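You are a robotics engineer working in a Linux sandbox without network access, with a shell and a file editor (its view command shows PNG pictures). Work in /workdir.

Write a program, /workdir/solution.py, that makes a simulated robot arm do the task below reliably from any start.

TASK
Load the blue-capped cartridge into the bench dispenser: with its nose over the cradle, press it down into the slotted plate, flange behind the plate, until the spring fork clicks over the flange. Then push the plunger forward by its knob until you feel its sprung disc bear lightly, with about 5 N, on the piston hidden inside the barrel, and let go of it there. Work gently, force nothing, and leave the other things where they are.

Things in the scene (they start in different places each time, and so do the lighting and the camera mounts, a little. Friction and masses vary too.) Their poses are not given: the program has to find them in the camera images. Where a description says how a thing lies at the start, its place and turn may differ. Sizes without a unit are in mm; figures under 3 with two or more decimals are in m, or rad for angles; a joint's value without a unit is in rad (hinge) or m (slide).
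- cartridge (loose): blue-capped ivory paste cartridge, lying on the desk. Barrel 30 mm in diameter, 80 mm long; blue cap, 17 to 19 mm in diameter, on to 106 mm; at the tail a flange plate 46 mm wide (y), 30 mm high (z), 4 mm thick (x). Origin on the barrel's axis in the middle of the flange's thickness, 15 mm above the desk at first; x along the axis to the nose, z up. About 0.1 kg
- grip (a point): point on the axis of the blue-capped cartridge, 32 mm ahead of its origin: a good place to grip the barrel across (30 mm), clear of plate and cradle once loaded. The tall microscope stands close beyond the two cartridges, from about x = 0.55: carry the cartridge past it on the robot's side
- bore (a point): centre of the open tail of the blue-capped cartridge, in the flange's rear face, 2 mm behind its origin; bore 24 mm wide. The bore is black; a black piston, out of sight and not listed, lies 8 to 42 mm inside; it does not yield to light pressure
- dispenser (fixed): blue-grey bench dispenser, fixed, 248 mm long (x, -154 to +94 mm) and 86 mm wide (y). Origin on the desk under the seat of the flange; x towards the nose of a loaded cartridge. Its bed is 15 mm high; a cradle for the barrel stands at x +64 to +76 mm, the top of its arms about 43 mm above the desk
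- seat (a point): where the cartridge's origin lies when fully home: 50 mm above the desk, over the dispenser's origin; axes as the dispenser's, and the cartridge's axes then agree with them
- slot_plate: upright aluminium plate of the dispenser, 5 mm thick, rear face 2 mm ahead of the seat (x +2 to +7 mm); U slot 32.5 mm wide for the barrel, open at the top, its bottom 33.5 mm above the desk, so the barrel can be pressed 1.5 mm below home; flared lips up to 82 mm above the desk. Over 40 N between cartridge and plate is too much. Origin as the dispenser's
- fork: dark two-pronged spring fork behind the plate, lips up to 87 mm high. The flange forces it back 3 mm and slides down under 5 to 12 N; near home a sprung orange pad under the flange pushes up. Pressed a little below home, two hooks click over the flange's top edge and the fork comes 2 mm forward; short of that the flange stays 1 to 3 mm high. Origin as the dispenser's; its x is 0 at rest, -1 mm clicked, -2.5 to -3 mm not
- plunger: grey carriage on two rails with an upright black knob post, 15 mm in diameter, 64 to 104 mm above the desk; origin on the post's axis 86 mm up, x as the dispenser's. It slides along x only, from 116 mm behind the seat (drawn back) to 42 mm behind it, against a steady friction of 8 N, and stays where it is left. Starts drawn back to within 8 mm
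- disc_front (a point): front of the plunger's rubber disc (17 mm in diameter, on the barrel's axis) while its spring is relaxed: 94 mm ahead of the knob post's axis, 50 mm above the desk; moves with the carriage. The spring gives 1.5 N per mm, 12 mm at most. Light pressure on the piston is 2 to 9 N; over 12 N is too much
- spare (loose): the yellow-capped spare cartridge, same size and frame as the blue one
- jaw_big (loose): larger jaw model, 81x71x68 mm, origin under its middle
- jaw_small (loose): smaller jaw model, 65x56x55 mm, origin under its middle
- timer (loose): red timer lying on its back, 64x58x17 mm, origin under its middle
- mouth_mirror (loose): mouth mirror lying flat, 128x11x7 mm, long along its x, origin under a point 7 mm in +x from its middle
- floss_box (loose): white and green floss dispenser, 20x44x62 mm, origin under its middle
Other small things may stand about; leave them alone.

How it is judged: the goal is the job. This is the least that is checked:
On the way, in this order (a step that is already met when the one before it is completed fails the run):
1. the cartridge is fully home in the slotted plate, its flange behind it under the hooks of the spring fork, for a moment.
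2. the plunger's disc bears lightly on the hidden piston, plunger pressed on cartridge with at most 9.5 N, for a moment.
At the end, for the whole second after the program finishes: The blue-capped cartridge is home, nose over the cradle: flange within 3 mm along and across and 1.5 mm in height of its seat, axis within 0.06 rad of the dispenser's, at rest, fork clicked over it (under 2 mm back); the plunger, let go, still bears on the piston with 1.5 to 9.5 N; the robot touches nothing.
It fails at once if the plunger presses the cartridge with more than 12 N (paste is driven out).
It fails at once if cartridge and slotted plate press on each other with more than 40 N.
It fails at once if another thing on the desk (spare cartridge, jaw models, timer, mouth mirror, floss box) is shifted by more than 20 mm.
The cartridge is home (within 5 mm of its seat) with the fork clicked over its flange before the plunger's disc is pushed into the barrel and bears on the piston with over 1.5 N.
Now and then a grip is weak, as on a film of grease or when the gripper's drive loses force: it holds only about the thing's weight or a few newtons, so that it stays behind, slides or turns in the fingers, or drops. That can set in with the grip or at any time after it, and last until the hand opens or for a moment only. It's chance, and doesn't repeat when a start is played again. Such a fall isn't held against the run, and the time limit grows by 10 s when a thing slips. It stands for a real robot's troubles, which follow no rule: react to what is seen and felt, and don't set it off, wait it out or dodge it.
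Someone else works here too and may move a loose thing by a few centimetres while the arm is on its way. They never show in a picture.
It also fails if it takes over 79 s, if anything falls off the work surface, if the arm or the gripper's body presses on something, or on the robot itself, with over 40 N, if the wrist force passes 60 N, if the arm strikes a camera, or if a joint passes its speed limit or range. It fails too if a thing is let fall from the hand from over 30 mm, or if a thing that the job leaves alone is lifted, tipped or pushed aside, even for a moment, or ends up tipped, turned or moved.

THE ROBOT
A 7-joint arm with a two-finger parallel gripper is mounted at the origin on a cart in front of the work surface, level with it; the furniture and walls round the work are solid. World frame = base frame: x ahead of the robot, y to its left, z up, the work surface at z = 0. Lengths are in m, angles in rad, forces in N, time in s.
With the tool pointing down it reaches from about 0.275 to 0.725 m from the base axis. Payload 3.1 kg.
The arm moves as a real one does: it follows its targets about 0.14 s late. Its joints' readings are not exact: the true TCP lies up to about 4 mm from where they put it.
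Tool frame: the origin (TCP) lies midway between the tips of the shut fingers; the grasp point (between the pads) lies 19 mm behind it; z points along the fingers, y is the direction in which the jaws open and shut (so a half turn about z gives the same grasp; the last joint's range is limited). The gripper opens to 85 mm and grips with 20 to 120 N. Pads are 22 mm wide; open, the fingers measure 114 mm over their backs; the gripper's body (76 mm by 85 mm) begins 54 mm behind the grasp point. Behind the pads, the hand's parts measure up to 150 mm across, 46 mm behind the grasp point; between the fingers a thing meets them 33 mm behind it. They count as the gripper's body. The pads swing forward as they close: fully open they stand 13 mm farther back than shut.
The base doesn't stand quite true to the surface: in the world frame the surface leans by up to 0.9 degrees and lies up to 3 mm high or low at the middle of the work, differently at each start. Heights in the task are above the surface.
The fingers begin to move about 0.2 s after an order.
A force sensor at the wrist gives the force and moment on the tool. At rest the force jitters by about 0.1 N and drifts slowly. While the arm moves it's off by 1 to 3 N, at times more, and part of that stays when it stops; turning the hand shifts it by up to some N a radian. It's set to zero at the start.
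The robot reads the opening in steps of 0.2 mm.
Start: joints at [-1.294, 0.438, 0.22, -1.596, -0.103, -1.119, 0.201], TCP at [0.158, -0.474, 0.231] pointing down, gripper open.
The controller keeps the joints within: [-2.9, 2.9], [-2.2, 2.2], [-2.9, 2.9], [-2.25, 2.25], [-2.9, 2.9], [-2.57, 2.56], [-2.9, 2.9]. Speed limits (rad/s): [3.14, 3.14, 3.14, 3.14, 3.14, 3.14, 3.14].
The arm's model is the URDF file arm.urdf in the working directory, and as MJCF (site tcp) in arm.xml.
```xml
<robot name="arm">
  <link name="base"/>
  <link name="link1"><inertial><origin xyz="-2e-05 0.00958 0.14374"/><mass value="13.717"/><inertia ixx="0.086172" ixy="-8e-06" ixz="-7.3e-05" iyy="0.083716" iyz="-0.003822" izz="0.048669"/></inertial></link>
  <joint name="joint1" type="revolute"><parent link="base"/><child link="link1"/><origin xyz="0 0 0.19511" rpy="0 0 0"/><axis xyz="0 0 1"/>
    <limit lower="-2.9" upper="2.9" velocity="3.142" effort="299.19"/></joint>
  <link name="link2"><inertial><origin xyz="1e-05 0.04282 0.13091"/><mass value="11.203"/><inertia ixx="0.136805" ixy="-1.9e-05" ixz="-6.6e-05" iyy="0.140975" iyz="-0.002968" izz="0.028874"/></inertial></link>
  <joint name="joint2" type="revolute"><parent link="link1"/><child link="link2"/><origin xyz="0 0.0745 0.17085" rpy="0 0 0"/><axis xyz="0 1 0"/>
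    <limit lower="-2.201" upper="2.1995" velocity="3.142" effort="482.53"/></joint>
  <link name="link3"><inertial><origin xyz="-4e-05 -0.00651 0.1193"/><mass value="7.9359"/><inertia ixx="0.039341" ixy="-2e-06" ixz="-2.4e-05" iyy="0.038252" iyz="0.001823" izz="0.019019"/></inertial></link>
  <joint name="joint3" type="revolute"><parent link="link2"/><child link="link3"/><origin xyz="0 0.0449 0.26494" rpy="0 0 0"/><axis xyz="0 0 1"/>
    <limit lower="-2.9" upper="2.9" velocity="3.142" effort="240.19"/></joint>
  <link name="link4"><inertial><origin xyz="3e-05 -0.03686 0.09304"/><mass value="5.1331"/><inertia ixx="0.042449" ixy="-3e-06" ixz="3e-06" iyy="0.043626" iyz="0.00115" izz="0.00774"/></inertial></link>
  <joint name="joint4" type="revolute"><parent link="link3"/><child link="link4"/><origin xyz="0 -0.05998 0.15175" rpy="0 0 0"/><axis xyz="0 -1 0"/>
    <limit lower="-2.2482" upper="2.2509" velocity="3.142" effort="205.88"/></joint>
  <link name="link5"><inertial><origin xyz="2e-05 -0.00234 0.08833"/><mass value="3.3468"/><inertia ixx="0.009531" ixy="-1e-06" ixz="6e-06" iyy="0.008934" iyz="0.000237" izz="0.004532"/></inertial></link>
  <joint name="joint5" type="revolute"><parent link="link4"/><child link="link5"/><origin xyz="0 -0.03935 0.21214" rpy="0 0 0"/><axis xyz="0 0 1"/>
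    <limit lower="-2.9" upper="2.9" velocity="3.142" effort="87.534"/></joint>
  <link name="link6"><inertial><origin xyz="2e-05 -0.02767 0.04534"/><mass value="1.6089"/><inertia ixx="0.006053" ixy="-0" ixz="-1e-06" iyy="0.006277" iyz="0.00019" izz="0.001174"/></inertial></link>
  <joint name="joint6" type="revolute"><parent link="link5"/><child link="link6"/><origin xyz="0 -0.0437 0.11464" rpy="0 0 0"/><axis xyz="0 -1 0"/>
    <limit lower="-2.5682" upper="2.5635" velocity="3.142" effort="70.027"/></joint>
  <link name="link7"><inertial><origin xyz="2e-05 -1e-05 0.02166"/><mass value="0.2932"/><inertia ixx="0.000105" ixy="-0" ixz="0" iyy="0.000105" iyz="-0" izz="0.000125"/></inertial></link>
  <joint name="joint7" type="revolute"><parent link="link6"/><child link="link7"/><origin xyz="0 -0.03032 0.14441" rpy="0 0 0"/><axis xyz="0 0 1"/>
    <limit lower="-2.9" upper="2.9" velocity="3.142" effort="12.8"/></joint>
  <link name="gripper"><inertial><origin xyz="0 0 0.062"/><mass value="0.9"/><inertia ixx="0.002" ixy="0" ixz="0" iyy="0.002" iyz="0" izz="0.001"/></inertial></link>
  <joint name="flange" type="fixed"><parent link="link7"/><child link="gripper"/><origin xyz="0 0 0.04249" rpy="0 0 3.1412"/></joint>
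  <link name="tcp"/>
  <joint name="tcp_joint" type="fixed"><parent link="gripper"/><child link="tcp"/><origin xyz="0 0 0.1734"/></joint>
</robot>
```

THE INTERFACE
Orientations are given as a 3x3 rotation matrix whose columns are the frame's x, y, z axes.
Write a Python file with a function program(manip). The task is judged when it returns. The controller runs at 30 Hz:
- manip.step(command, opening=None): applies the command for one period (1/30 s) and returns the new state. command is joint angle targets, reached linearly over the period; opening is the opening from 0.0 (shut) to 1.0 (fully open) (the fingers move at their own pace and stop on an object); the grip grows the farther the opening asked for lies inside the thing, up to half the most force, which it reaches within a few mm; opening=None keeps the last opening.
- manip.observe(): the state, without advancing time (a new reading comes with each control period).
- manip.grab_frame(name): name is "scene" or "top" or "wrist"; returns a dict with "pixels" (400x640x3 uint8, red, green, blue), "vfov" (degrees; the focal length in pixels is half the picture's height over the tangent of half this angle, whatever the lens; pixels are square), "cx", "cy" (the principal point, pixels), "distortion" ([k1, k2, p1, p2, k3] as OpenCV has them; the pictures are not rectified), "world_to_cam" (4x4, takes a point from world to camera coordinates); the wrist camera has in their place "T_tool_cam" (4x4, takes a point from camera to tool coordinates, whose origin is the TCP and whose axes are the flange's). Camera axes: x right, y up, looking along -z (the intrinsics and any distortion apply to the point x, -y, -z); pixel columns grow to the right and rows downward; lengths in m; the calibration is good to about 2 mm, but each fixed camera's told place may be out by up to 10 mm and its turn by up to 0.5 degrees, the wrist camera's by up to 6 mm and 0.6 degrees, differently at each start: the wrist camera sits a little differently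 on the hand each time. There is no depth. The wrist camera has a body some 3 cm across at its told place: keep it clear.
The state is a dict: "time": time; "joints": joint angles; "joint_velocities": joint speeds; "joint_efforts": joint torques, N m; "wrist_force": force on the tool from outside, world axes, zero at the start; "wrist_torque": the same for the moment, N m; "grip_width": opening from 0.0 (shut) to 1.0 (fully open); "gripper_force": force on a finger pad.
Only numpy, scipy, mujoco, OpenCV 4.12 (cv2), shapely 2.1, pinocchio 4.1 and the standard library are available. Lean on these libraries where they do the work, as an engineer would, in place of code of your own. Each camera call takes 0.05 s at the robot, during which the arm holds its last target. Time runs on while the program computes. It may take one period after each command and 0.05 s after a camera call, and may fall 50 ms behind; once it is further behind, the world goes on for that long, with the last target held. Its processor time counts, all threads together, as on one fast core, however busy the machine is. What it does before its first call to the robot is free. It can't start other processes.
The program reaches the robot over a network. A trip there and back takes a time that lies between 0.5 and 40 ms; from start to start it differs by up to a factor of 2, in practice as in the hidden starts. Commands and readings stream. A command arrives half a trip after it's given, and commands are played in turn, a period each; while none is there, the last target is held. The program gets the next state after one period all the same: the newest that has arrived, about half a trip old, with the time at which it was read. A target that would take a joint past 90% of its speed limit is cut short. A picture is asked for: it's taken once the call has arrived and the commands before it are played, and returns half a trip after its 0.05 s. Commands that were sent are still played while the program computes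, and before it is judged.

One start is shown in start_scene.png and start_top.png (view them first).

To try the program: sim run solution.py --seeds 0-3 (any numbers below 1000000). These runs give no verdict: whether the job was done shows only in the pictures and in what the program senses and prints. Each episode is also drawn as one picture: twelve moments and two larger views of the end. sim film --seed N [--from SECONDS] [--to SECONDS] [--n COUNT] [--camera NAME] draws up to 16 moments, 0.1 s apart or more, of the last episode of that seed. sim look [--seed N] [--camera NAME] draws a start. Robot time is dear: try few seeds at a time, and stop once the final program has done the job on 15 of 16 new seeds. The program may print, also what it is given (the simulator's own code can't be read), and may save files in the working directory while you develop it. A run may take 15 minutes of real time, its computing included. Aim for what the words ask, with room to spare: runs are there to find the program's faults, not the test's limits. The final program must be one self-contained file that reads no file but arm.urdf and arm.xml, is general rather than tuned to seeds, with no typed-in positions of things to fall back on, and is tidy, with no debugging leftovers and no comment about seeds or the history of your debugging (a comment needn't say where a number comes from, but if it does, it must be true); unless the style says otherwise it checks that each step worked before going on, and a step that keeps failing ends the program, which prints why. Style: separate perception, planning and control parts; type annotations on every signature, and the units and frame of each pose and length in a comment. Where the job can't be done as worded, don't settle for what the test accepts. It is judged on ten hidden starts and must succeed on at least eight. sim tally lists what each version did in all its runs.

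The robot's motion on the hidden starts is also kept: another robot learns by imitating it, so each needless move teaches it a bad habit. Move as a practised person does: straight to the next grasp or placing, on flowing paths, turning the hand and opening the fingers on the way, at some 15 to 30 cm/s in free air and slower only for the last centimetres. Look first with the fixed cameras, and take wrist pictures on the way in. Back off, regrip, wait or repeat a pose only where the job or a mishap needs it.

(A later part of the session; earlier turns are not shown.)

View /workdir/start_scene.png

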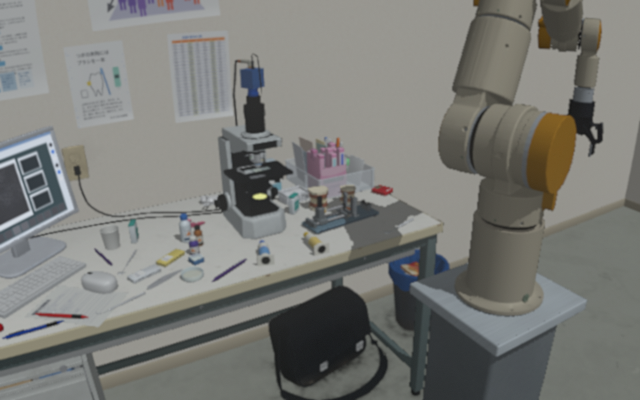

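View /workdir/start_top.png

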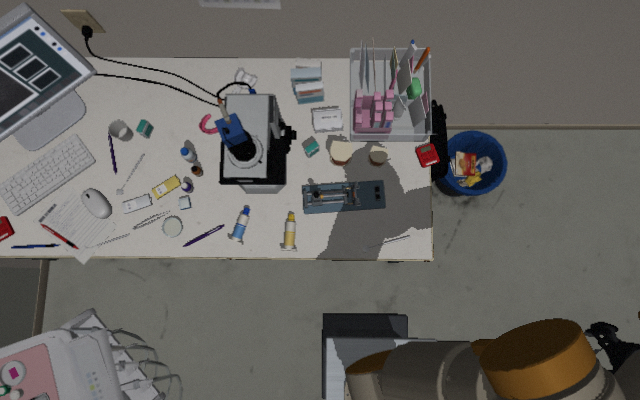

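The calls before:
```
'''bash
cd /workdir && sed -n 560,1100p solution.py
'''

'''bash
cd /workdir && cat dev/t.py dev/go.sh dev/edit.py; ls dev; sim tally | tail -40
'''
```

```text
    return float(min(np.min(np.hypot(sideways, below) - np.tile(HAND_BALLS[:, 3], len(hands))), reach.min() - LEAST_REACH))


def finger_clearance(dispenser: Array, hands: Sequence[Array]) -> float:
    """Least distance (m) of the fingers' points from the dispenser, at any of the hand's poses (world)."""
    x, y, z = np.vstack([apply(np.linalg.inv(dispenser) @ hand, FINGER_POINTS) for hand in hands]).T[..., None]
    first, last, half_width, top = DISPENSER_BLOCKS.T
    outside = np.maximum([np.maximum(first - x, x - last), np.abs(y) - half_width, z - top], 0)
    return float(np.linalg.norm(outside, axis=0).min())


def skirt(microscope: shapely.Geometry, start: Array, corners: list[Array]) -> list[Array]:
    """The corners from a start, with the longest stretch bent if it would leave the hand too little room."""
    route = [start, *corners]
    longest = int(np.argmax(np.linalg.norm(np.diff(route, axis=0)[:, :2], axis=1)))
    middle = (route[longest] + route[longest + 1]) / 2
    wanted = min(ROOM, clearance(microscope, [pose_of(start), pose_of(corners[-1])]) - 0.003)
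    options = [corners] + [[*corners[:longest], moved(middle, bend * X), *corners[longest:]]
                           for bend in (-0.04, -0.08, 0.03)]
    gaps = []
    for option in options:
        gaps.append(clearance(microscope, [pose_of(place) for place in rounded([start, *option])(np.linspace(0, 1, 20))]))
        if gaps[-1] > wanted:
            break
    return options[np.argmax(gaps)]


def approach_shift(grasp: Array, height: float) -> Array:
    """Shift (m, world) from a grasp pose to where the hand is at a height (m) over it, coming from the tail."""
    return grasp[:3, :3] @ [-1.6 * height ** 2, 0, height]


def over(station: Array, height: float) -> Array:
    """The station on the way in to a grasp's station, at a height (m) over it."""
    return moved(station, approach_shift(pose_of(station), height))


def plan_sweep(start: Array, grasp: Array) -> list[Array]:
    """Corners from the start, round the robot's base and past the dispenser, to above a grasp."""
    middle = (start + grasp) / 2
    middle[:3] = np.r_[0.52 * unit(middle[:2]), 0.21]
    return [middle, over(grasp, LOOK_HEIGHTS[0] + 0.06), over(grasp, LOOK_HEIGHTS[0])]


def plan_approach(start: Array, grasp: Array) -> tuple[list[Array], float]:
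    """Corners from a station to the next look at the cartridge, and the speed (m/s) there.

    Once the fingers are lined up, the corners lead into the grasp and the speed is zero.
    """
    x, y, height = twist_between(pose_of(grasp), pose_of(start))[:3]
    turn = abs(grasp[3] - start[3])
    high, low = LOOK_HEIGHTS
    slack = np.interp(height, [0.035, low], [0.006, 0.012])  # m that the fingers may be off sideways
    if height < low + 0.015 and abs(y) < slack and abs(x) < 0.025 and turn < 0.2:
        return ([over(grasp, 0.025), grasp] if height > 0.035 else [grasp]), 0.0
    near = np.hypot(x, y) < 0.08 and turn < 0.8
    look = low if near else high
    rise = grasp[2] + look + 0.02 - start[2]
    corners = [moved(start, rise * Z)] if rise > 0.03 else []
    if not near or height > high:
        corners.append(over(grasp, look + 0.045))
    return [*corners, over(grasp, look)], 0.08 if near else 0.13


def clearest(options: Iterable[tuple[float, Array]]) -> Array:
    """Of (clearance in m, pose) pairs, the first pose with room enough, else the one with the most."""
    tried = []
    for gap, pose in options:
        if gap > ROOM:
            return pose
        tried.append((gap, pose))
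    gap, pose = max(tried, key=lambda option: option[0])
    if gap < 0:
        raise Failure("there is no room for the hand beside the microscope")
    return pose


def plan_grasp(cartridge: Array, microscope: shapely.Geometry, dispenser: Array) -> Array:
    """Hand pose (world) that grips the barrel, as square and as near the grip point as there is room for."""
    def option(lean: float, roll: float, slide: float) -> tuple[float, Array]:
        along = GRIP_X + LIP_ALLOWANCE * max(-lean, 0.0) + slide
        depth = GRIP_DEPTH - 0.011 * abs(lean) - 0.02 * abs(roll)  # m: the pads' corners must clear the desk
        grasp = cartridge @ make_pose(along * X, pitch=lean, roll=roll) @ make_pose(-depth * Z)
        way_in = [shifted(grasp, approach_shift(grasp, height)) for height in (0.0, 0.04, 0.09, 0.14)]
        return min(clearance(microscope, way_in), finger_clearance(dispenser, way_in) + 0.002), grasp

    propped_up = twist_between(dispenser, cartridge)[2] > 0.03  # then any hold will do to get it off the dispenser
    choices = product(np.radians(np.arange(-18, 16, 3)), np.radians([0, 6, -6, 11]), (0, 0.01, 0.022) if propped_up else [0])
    return clearest(option(*choice) for choice in sorted(choices, key=lambda choice: np.abs(choice) @ [1, 2, 25]))


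def plan_push(dispenser: Array, microscope: shapely.Geometry) -> Array:
    """Hand pose (world) just behind the drawn-back knob, turned and leaning only to clear the microscope."""
    def option(turn: float, lean: float) -> tuple[float, Array]:
        hand = (dispenser @ make_pose([KNOB_X[0] - PUSH_GAP, 0, PUSH_Z], turn)
                @ make_pose(-(KNOB_REACH + 0.018 * lean) * X, pitch=lean))
        return clearance(microscope, [hand, shifted(hand, dispenser[:3, :3] @ [-0.008, 0, 0.035])]), hand

    angles = np.radians([(0, 0), (10, 0), (20, 0), (20, 5), (25, 10), (30, 15), (40, 15), (45, 20)])
    return clearest(option(*pair) for pair in angles)


# ======================================================================================================
# Control
# ======================================================================================================

ATTEMPTS = 5
PICTURE_AGE = 0.059     # s from the middle of an exposure to the first reading after it
MOST_JOINT_SPEED = 1.8  # rad/s
REACH_OPENING = 0.050   # m
GRIP_OPENING = 0.020    # m, well inside the barrel
EMPTY_WIDTH = 0.025     # m: fingers closer than this hold nothing
PRESS_FORCE = 12.0      # N over the flange's sliding force: the barrel is on the slot's bottom
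MOST_PRESS_FORCE = 25.0  # N
PISTON_FORCE = 5.0      # N


class Robot:
    """Streams stations to the arm and keeps what it senses."""

    def __init__(self, manip: Any) -> None:
        self.kinematics = Kinematics()
        self.manip = manip
        self.state = manip.observe()
        self.joints = np.array(self.state["joints"])  # rad, as commanded
        hand = self.hand
        self.station = np.r_[hand[:3, 3], angles_of(hand), self.joints[2]]  # as commanded
        self.velocity = np.zeros(7)  # of the station, per s, as commanded
        self.opening = FULL_OPENING  # m, as commanded
        self.forces: deque[Array] = deque([self.state["wrist_force"]], maxlen=30)  # N, world
        self.camera = np.eye(4)  # pose of the wrist camera in the hand frame, once calibrated

    @property
    def hand(self) -> Array:
        """Pose of the hand (world) by the joints' readings."""
        return self.kinematics.hand(self.state["joints"])

    @property
    def width(self) -> float:
        """Gap (m) between the pads."""
        return self.state["grip_width"] * FULL_OPENING

    @property
    def pad_force(self) -> float:
        """Force (N) on a pad."""
        return self.state["gripper_force"]

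    def force(self, periods: int = 2) -> Array:
        """Force on the tool (N, world), averaged over the last periods."""
        return np.mean(list(self.forces)[-periods:], axis=0)

    def station_for(self, pose: Array) -> Array:
        return self.kinematics.station(pose, self.station, self.joints)

    def step(self, station: Array) -> None:
        """Command a station for one period, or over more if a joint would turn too fast."""
        wanted = self.kinematics.solve(station, self.joints)
        joints = np.clip(wanted, -self.kinematics.limits, self.kinematics.limits)
        if np.abs(wanted - joints).max() > 0.06:
            raise Failure("the path runs into a joint's limit")
        periods = max(1, int(np.ceil(np.abs(joints - self.joints).max() / (MOST_JOINT_SPEED * PERIOD))))
        for target in np.linspace(self.joints, joints, periods + 1)[1:]:
            self.state = self.manip.step(target, self.opening / FULL_OPENING)
            self.forces.append(self.state["wrist_force"])
        self.velocity = (station - self.station) / (periods * PERIOD)
        self.joints, self.station = joints, station

    def move(self, corners: Sequence[Array], speed: float = FREE_SPEED, end_speed: float = 0.0,
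             stop: Callable[[], bool] | None = None) -> bool:
        """Flow on from the present motion past the corners to the last; False if stop() ended the move."""
        pace = float(length_of(self.velocity))
        coast = min(0.15 * pace, 0.3 * length_of(corners[0] - self.station))  # m
        lead = [self.station + coast * self.velocity / pace] if pace > 0.02 else []
        for station in plan_path([self.station, *lead, *corners], pace, speed, end_speed):
            self.step(station)
            if stop is not None and stop():
                return False
        return True

    def wait(self, done: Callable[[], bool], timeout: float) -> bool:
        """Hold still until done(), for at most the timeout (s)."""
        for _ in range(round(timeout / PERIOD)):
            if done():
                return True
            self.step(self.station)
        return done()

    def halt(self) -> None:
        """Brake, and let the arm catch up with its target."""
        if np.any(self.velocity):
            self.move([self.station + 0.08 * self.velocity])
        self.wait(lambda: np.linalg.norm(self.hand[:3, 3] - self.station[:3]) < 0.003, 0.4)

    def feels(self, limit: float) -> Callable[[], bool]:
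        """A test for whether the force has changed by more than the limit (N) from what it is now."""
        before = self.force(6)
        return lambda: bool(np.linalg.norm(self.force() - before) > limit)

    def stop_here(self) -> None:
        """Take the target back to where the hand really is, so that it presses no further."""
        self.step(np.r_[self.hand[:3, 3], self.station[3:]])
        self.velocity = np.zeros(7)

    def open_fingers(self) -> None:
        self.opening = REACH_OPENING
        if not self.wait(lambda: self.width > 0.036, 1.5):
            raise Failure("the fingers do not open")
        self.forces = deque([self.forces[-1]], self.forces.maxlen)  # what the grip bore is no baseline

    def calibrate(self) -> None:
        """Find how the wrist camera sits on the hand; the fingers must be fully open."""
        camera = calibrate_wrist_camera(self.manip.grab_frame("wrist"))
        if camera.support < 0.6:
            raise Failure("the wrist camera cannot make out the fingers")
        self.camera = camera.pose

    def look_from_top(self) -> View:
        frame = self.manip.grab_frame("top")
        return View(frame, np.linalg.inv(frame["world_to_cam"]) @ CAMERA_IN_TOLD)

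    def look(self) -> tuple[View, Array]:
        """A wrist picture, and the pose of the hand (world) at the moment it was taken."""
        before = self.state
        frame = self.manip.grab_frame("wrist")
        self.state = self.manip.observe()
        times, joints, speeds = ([state[key] for state in (before, self.state)]
                                 for key in ("time", "joints", "joint_velocities"))
        hand = self.kinematics.hand(CubicHermiteSpline(times, joints, speeds)(times[1] - PICTURE_AGE))
        return View(frame, hand @ self.camera), hand


class Mishap(Exception):
    """An attempt at loading went wrong in a way that another may mend; the text says how."""


class Job:
    """The steps of the task, each with its check."""

    def __init__(self, robot: Robot) -> None:
        self.robot = robot
        top = robot.look_from_top()
        robot.calibrate()
        cartridge = spot_cartridge(top)
        if cartridge is None:
            raise Failure("the blue-capped cartridge is not in sight")
        self.cartridge = cartridge                          # its pose (world) when last seen
        self.held = np.eye(4)                               # its pose in the hand frame, once gripped
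        self.dispenser = find_dispenser(top)                # pose (world)
        self.microscope = find_microscope(top, cartridge)   # footprint (m, world)
        self.rest = cartridge                               # its pose (world) when last picked from the desk
        self.tumbled = False                                # whether it may have rolled about its axis
        self.free_force = np.zeros(3)                       # N, world: the last reading out of contact

    def run(self) -> None:
        self.sweep_in()
        for _ in range(ATTEMPTS):
            try:
                self.reach()
                self.grip()
                if not self.in_slot():
                    self.carry()
                self.press()
                self.release()
                break
            except Mishap as mishap:
                print(f"Trying again: {mishap}.")
                self.recover()
        else:
            raise Failure(f"the cartridge is not home after {ATTEMPTS} attempts")
        self.push_plunger()

    # ---- Picking up ----

    def sweep_in(self) -> None:
        """Set off for the cartridge; a wrist picture in passing places the dispenser and corrects the rest."""
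        robot, rough = self.robot, self.dispenser
        robot.opening = REACH_OPENING
        grasp = robot.station_for(self.cartridge @ make_pose(GRIP_X * X))
        robot.move(plan_sweep(robot.station, grasp), stop=lambda: robot.hand[1, 3] > rough[1, 3] + 0.01)
        dispenser = locate_dispenser(robot.look()[0], rough)
        if dispenser is None:
            raise Failure("the wrist camera cannot make out the dispenser")
        self.dispenser = dispenser
        error = (self.dispenser[:3, 3] - rough[:3, 3]) * [1, 1, 0]  # m: the top camera's
        self.cartridge = shifted(self.cartridge, error)
        self.microscope = shapely.transform(self.microscope, lambda points: points + error[:2])

    def reach(self) -> None:
        """Bring the open fingers round the barrel, looking on the way in."""
        robot = self.robot
        for _ in range(6):
            grasp = robot.station_for(plan_grasp(self.cartridge, self.microscope, self.dispenser))
            corners, end_speed = plan_approach(robot.station, grasp)
            if end_speed > 0:
                robot.move(skirt(self.microscope, robot.station, corners), end_speed=end_speed)
            elif robot.move(corners, speed=0.08 if self.on_desk(self.cartridge) else 0.025, stop=robot.feels(7.0)):
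                return
            else:  # the fingers met something
                robot.stop_here()
                if np.linalg.norm(robot.station[:3] - grasp[:3]) < 0.007:
                    return
                robot.move([over(robot.station, 0.03)])
            self.find_cartridge([self.cartridge])
        raise Failure("the fingers cannot get round the cartridge")

    def grip(self) -> None:
        """Close on the barrel, softly at first so that the pads do not drive it into what it lies on."""
        robot = self.robot
        robot.opening = 2 * BARREL_RADIUS + 0.001
        robot.wait(lambda: robot.width < REACH_OPENING - 0.003, 0.4)
        self.free_force = robot.force(3)
        robot.opening = GRIP_OPENING
        if self.on_desk(self.cartridge):
            self.rest = self.cartridge
        if not robot.wait(lambda: robot.pad_force > 40, 0.7):
            robot.open_fingers()
            raise Mishap("the fingers got no firm grip")
        self.held = np.linalg.inv(robot.hand) @ self.cartridge

    # ---- Loading ----

    def carry(self) -> None:
        """Lift the cartridge over the plunger and line it up above the slot."""
        robot, start = self.robot, self.robot.station
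        if not robot.move([over(start, 0.035)], end_speed=0.13, stop=lambda: robot.pad_force < 20):
            raise Mishap("the grip gave way on lifting")
        self.sight_held()
        bumped, seat = robot.feels(18.0), self.seat_station

        def trouble() -> bool:
            """A weak grip is worth turning back for only while the desk is still underneath."""
            weak = robot.pad_force < 20 and np.linalg.norm(robot.hand[:2, 3] - start[:2]) < 0.04
            return weak or robot.width < EMPTY_WIDTH or bumped()

        corners = [over(start, max(seat(CARRY_HEIGHT)[2] - start[2], 0.05)), seat(CARRY_HEIGHT), seat(HOVER)]
        if not robot.move(skirt(self.microscope, robot.station, corners), end_speed=0.035, stop=trouble):
            raise Mishap("the grip gave way, or the cartridge struck something, on the way")
        dispenser = locate_slot(self.sight_held(), self.dispenser)
        if dispenser is None:
            raise Mishap("the wrist camera cannot make out the slot")
        self.dispenser = dispenser
        robot.move([seat(HOVER - 0.01)], 0.035, 0.035)
        self.free_force = robot.force(6)

    def press(self) -> None:
        """Press the cartridge down the slot, giving way sideways, until the barrel bears on the bottom."""
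        robot, axes, seat = self.robot, self.dispenser[:3, :3], self.seat_station(0.0)

        def height() -> float:
            """Of the flange over the seat (m), if the cartridge has kept its place in the fingers."""
            return apply(np.linalg.inv(self.dispenser) @ robot.hand, self.held[:3, 3])[2] - SEAT_Z

        if np.abs(seat - robot.station)[3:].max() > 0.01:  # gripped askew in the slot: level it first
            robot.move([self.seat_station(height())], speed=0.06, stop=robot.feels(MOST_PRESS_FORCE))
        start, place = robot.station, np.zeros(3)  # m from there, dispenser axes
        to_go, sliding = (start[:3] - seat[:3]) @ axes[:, 2], 0.0
        for _ in range(round(8 / PERIOD)):
            force = (robot.force() - self.free_force) @ axes
            if 0.004 < height() < 0.012:
                sliding += 0.3 * (force[2] - sliding)
            limit = min(sliding + PRESS_FORCE, MOST_PRESS_FORCE) if height() < 0.004 else MOST_PRESS_FORCE
            if force[2] > limit or height() < -0.006 or np.linalg.norm(force) > 30 or robot.width < EMPTY_WIDTH:
                break
            place[:2] = np.clip(place[:2] + 0.0005 * PERIOD * (force[:2] - np.clip(force[:2], -2, 2)), -0.007, 0.007)
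            speed = np.interp(to_go + place[2], [0.0, 0.01], [0.007, 0.035])
            place[2] -= PERIOD * min(speed, np.interp(limit - force[2], [4, 8, 18], [0.003, 0.007, 0.035]))
            robot.step(moved(start, axes @ place))
        robot.stop_here()
        if height() > 0.02:
            raise Mishap("the cartridge did not enter the slot")

    def release(self) -> None:
        """Let go and start upwards; check in a picture that the cartridge is home and the fork has clicked."""
        robot = self.robot
        robot.open_fingers()
        robot.move([moved(robot.station, 0.03 * Z)], end_speed=0.08)
        view = self.find_cartridge(self.poses_in_slot())
        off = twist_between(self.dispenser @ make_pose(SEAT_Z * Z), self.cartridge)
        if np.linalg.norm(off[:3]) > 0.006 or np.linalg.norm(off[4:]) > 0.045:
            raise Mishap("the cartridge is not home")
        fork = measure_fork(view, self.cartridge, self.dispenser)
        if fork is None or fork < -0.002:
            raise Mishap("the fork has not clicked")

    # ---- The plunger ----

    def push_plunger(self) -> None:
        """Push the knob with the shut fingers until the force rises over the rails' friction, and leave it."""
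        robot, axes = self.robot, self.dispenser[:3, :3]
        start = robot.station_for(plan_push(self.dispenser, self.microscope))
        above = moved(robot.station, (start[2] + 0.048 - robot.station[2]) * Z)
        robot.move([above, (above + start) / 2 + np.r_[0, 0, 0.02, 0, 0, 0, 0]], end_speed=0.2,
                   stop=lambda: robot.hand[2, 3] > start[2])
        robot.opening = 0.0
        robot.move([moved(start, axes @ [-0.01, 0, 0.05]), moved(start, axes @ [-0.01, 0, 0.0]), start], end_speed=0.02)
        free = -robot.force(6) @ axes[:, 0]

        places, forces = [], []  # m, dispenser frame: the knob; N: the push on it
        target = start_x = KNOB_X[0] - PUSH_GAP
        while True:
            places.append(start_x + (robot.hand[:3, 3] - start[:3]) @ axes[:, 0])
            forces.append(-robot.force(3) @ axes[:, 0] - free)
            spring = 0.0
            if places[-1] > FIRST_PISTON_X - 0.004:
                behind = places[-1] - np.array(places)
                friction = np.median(np.array(forces)[(behind > 0.005) & (behind < 0.013)])
                spring = forces[-1] - friction
            if spring > PISTON_FORCE - 0.4 or forces[-1] > 18 or places[-1] > KNOB_X[1]:
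                break
            target += PERIOD * (0.02 if target < KNOB_X[0] + 0.012 else np.interp(spring, [1, 2.5], [0.009, 0.003]))
            robot.step(moved(start, (target - start_x) * axes[:, 0]))
        robot.move([moved(robot.station, axes @ [-0.014, 0, 0]), moved(robot.station, axes @ [-0.014, 0, 0.04])], 0.15)
        if spring < PISTON_FORCE - 0.4:
            raise Failure("the plunger is blocked" if forces[-1] > 18 else "the piston was not felt")
        print(f"Done: the fork has clicked and the disc bears on the piston with about {spring:.1f} N.")

    # ---- After a mishap ----

    def recover(self) -> None:
        """Get the cartridge safely out of the fingers and find it again."""
        robot = self.robot
        self.tumbled = True
        if robot.opening == REACH_OPENING:  # let go already, and seen
            return
        robot.halt()
        if robot.width > EMPTY_WIDTH:
            seen = locate_cartridge(robot.look()[0], [self.rest])
            if seen is None or not self.on_desk(seen):
                self.set_down()
        robot.open_fingers()
        self.find_cartridge([self.rest, *self.poses_in_slot()])

    def set_down(self) -> None:
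        """Lay the cartridge, however it hangs in the fingers, back where it lay."""
        robot = self.robot
        roll = np.clip(-angles_of(self.held)[2], -0.55, 0.55)  # rad: so that the flange comes to lie flat
        rolled = self.rest @ make_pose(np.zeros(3), roll=roll)
        rest = robot.station_for(plan_grasp(rolled, self.microscope, self.dispenser))

        def empty() -> bool:
            return robot.width < EMPTY_WIDTH

        stages = [(over(rest, min(robot.station[2] - rest[2], 0.025)), 0.04), (rest, 0.02)]  # station, speed (m/s)
        far = np.linalg.norm(robot.station[:2] - rest[:2]) > 0.06
        if far or robot.station[2] > rest[2] + 0.08:  # it may hang nose down: land the nose ahead, then draw back
            ahead = moved(rest, self.rest[:3, :3] @ [0.025, 0, 0.045])
            if clearance(self.microscope, [pose_of(moved(ahead, height * Z)) for height in (0.0, 0.05, 0.1)]) < 0.01:
                ahead = over(rest, 0.045)
            corners = [moved(robot.station, (rest[2] + 0.19 - robot.station[2]) * Z), over(rest, 0.18)] if far else []
            robot.move(skirt(self.microscope, robot.station, [*corners, moved(ahead, 0.04 * Z)]), 0.2, 0.05, stop=empty)
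            stages.insert(0, (ahead, 0.05))
        touched, eased = robot.feels(6.0), False
        while stages and not empty():
            station, speed = stages[0]
            if robot.move([station], speed, 0.02, stop=lambda: touched() or empty()):
                del stages[0]
                continue
            robot.stop_here()
            if eased or robot.station[2] < rest[2] + 0.02:
                break
            robot.opening, eased = 2 * BARREL_RADIUS - 0.0005, True  # so that it can turn flat in the fingers
            robot.wait(lambda: not touched(), 0.6)
        robot.halt()

    # ---- Looking ----

    def find_cartridge(self, expected: Sequence[Array]) -> View:
        """Locate the cartridge with the wrist camera; failing that from higher up, then with the top camera."""
        robot = self.robot
        view = robot.look()[0]
        cartridge = locate_cartridge(view, expected)
        if cartridge is None:
            high = over(robot.station, max(0.2 - robot.station[2], 0.0))
            robot.move([high])
            view = robot.look()[0]
            cartridge = locate_cartridge(view, expected)
        if cartridge is None:
            cartridge = spot_cartridge(robot.look_from_top())
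        if cartridge is None:
            robot.move([robot.station_for(self.dispenser @ make_pose([0.2, -0.1, 0.2]))])
            robot.halt()
            cartridge = spot_cartridge(robot.look_from_top())
        if cartridge is None:
            raise Failure("the cartridge is not in sight")
        self.cartridge = cartridge
        return view

    def sight_held(self) -> View:
        """Check in a wrist picture how the cartridge sits in the fingers."""
        view, hand = self.robot.look()
        cartridge = locate_held(view, hand @ self.held)
        if cartridge is None:
            raise Mishap("the cartridge slipped in the fingers")
        roll = measure_roll(view, cartridge) if self.tumbled else 0.0
        if abs(roll) > 0.08:
            cartridge = cartridge @ make_pose(np.zeros(3), roll=roll)
        self.cartridge, self.held = cartridge, np.linalg.inv(hand) @ cartridge
        _, pitch, roll = angles_of(self.held)
        along = -self.held[0, 3] / self.held[0, 0]  # m from the flange to the middle of the pads
        depth = apply(self.held, along * X)[2]      # m from the TCP up to the barrel's axis
        least = GRIP_X - 0.005 + LIP_ALLOWANCE * max(pitch, 0.0)
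        if not (least < along < 0.05 and depth > 0.002 and abs(pitch) < 0.4 and abs(roll) < 0.6):
            raise Mishap("the cartridge sits too badly in the fingers to be loaded")
        return view

    def on_desk(self, cartridge: Array) -> bool:
        """Whether a pose (world) of the cartridge lies flat on the desk."""
        ends = apply(np.linalg.inv(self.dispenser) @ cartridge, [0 * X, CAP_X * X])  # m, dispenser frame
        return bool(np.all(np.abs(ends[:, 2] - BARREL_RADIUS) < 0.012))

    def in_slot(self) -> bool:
        """Whether the flange was last seen between fork and plate."""
        x, y, z, _, _, yaw = twist_between(self.dispenser, self.cartridge)
        return abs(x) < 0.009 and abs(y) < 0.005 and z < SEAT_Z + 0.04 and abs(yaw) < 0.12

    def poses_in_slot(self) -> list[Array]:
        """Poses (world) of the cartridge with its nose in the cradle: home, then with the flange ever higher."""
        return [self.dispenser @ make_pose((SEAT_Z + height) * Z, pitch=np.arcsin(height / 0.075))
                for height in np.arange(0, 0.05, 0.008)]

    def seat_station(self, height: float) -> Array:
        """The station that holds the cartridge at a height (m) over its seat, nose a shade up for the cradle."""
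        seat = self.dispenser @ make_pose((SEAT_Z + height) * Z, pitch=-0.012)
        return self.robot.station_for(seat @ np.linalg.inv(self.held))


def program(manip: Any) -> None:
    try:
        Job(Robot(manip)).run()
    except Failure as failure:
        print(f"Stopped: {failure}")
```

```text
from ana import *
rng=np.random.default_rng(0);W=[];Rr=[];DW=[];DR=[];SW=[];SR=[];G=[]
for f in sorted(glob.glob('data/run_*'))[2:]:
    d=load(f[9:-4])
    for x in d['fits']:
        if x[2]=='locate_cartridge' and x[4] is not None and x[1] in(3,4):
            v=view(d,x[1]);T=locate_cartridge(v,[x[4]])
            for _ in range(14):
                g=T@make_pose(rng.normal(0,[.012,.008,.002]),rng.normal(0,.12));o=fit_model(v,cartridge_model,g,[.015,.015,.01,1e-4,.1,.2],(12,6,3,2))
                (Rr if np.linalg.norm(o.pose[:3,3]-T[:3,3])<.0025 else W).append(o.support);c=locate_cartridge(v,[g]);G.append(99 if c is None else np.linalg.norm(c[:3,3]-T[:3,3])*1000)
    ds=[x for x in d['fits'] if x[2]=='locate_dispenser' and x[4] is not None]
    for x,A,B,m,sd,sp,re in [(ds[0],DR,DW,dispenser_model,[.012,.012,.003],[.015,.015,.006,.008,.008,.05],(20,10,5,2,2))]+[(ds[-1],SR,SW,slot_model,[.004,.002,.002],[.004,.003,.003,.004,.004,.01],(12,6,3,2,2))]*(len(ds)>1):
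        v=view(d,x[1]);T=fit_model(v,m,x[4],sp,re).pose
        for _ in range(20):
            e=rng.normal(0,sd);o=fit_model(v,m,T@make_pose(e,rng.normal(0,.012)),sp,re)
            (A if np.linalg.norm(o.pose[:3,3]-T[:3,3])<.0025 else B).append((o.support,np.abs(e[:2]).max()*1000,np.linalg.norm(o.pose[:3,3]-T[:3,3])*1000))
print('cart right',len(Rr),np.sort(Rr)[:8],'wrong',len(W),np.sort(W)[-10:],'final err',np.sort(G)[-8:])
for n,A,B in(('disp',DR,DW),('slot',SR,SW)):print(n,len(A),np.sort([a[0] for a in A])[:4],len(B),np.array(sorted(B)).T)
#!/bin/bash
# usage: go.sh seeds [faultfile]
cd /workdir; cat solution.py $2 dev/rec.py > dev/recorded.py; sim run dev/recorded.py --seeds $1 | tee dev/last.txt
s=open('/workdir/solution.py').read()
def between(a,b,new):
    global s
    i=s.index(a);j=s.index(b,i);s=s[:i]+new+s[j:]
def rep(a,b):
    global s
    assert s.count(a)==1,(s.count(a),a)
    s=s.replace(a,b)
def save(): open('/workdir/solution.py','w').write(s)
ana.py
base.py
cal.py
cal2.py
coarse.py
coarse2.py
core.py
det.py
edit.py
f.py
f_short.py
fake.py
fing.py
go.sh
grab.py
last.txt
mkfault.py
rec.py
recorded.py
short.txt
summ.py
survey.py
t.py
t2.py
util.py
versions 1-5: 17 runs
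version 6, dev/recorded.py: 4 runs, on seeds 1-4; peak wrist force 19 N, highest fall 0 mm, largest shift of a thing to be left alone 0 mm
version 7, dev/recorded.py: 1 runs, on seeds 5; peak wrist force 18 N, highest fall 0 mm, largest shift of a thing to be left alone 0 mm
version 8, dev/recorded.py: 1 runs, on seeds 6; peak wrist force 31 N, highest fall 56 mm, largest shift of a thing to be left alone 0 mm
version 9, dev/recorded.py: 1 runs, on seeds 7; peak wrist force 16 N, highest fall 94 mm, largest shift of a thing to be left alone 0 mm
version 10, dev/recorded.py: 1 runs, on seeds 8; peak wrist force 32 N, highest fall 40 mm, largest shift of a thing to be left alone 0 mm
version 11, dev/recorded.py: 1 runs, on seeds 9; peak wrist force 2 N, highest fall 0 mm, largest shift of a thing to be left alone 0 mm
version 12, dev/recorded.py: 1 runs, on seeds 8; peak wrist force 6 N, highest fall 0 mm, largest shift of a thing to be left alone 0 mm
version 13, dev/recorded.py: 1 runs, on seeds 9; peak wrist force 60 N, highest fall 28 mm, largest shift of a thing to be left alone 0 mm
version 14, dev/recorded.py: 1 runs, on seeds 10; peak wrist force 16 N, highest fall 6 mm, largest shift of a thing to be left alone 0 mm
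version 15, dev/recorded.py: 1 runs, on seeds 8; peak wrist force 19 N, highest fall 33 mm, largest shift of a thing to be left alone 0 mm
version 16, dev/recorded.py: 1 runs, on seeds 9; peak wrist force 19 N, highest fall 29 mm, largest shift of a thing to be left alone 0 mm
version 17, dev/recorded.py: 1 runs, on seeds 11; peak wrist force 25 N, highest fall 155 mm, largest shift of a thing to be left alone 0 mm
The program as it stands hasn't run.
```

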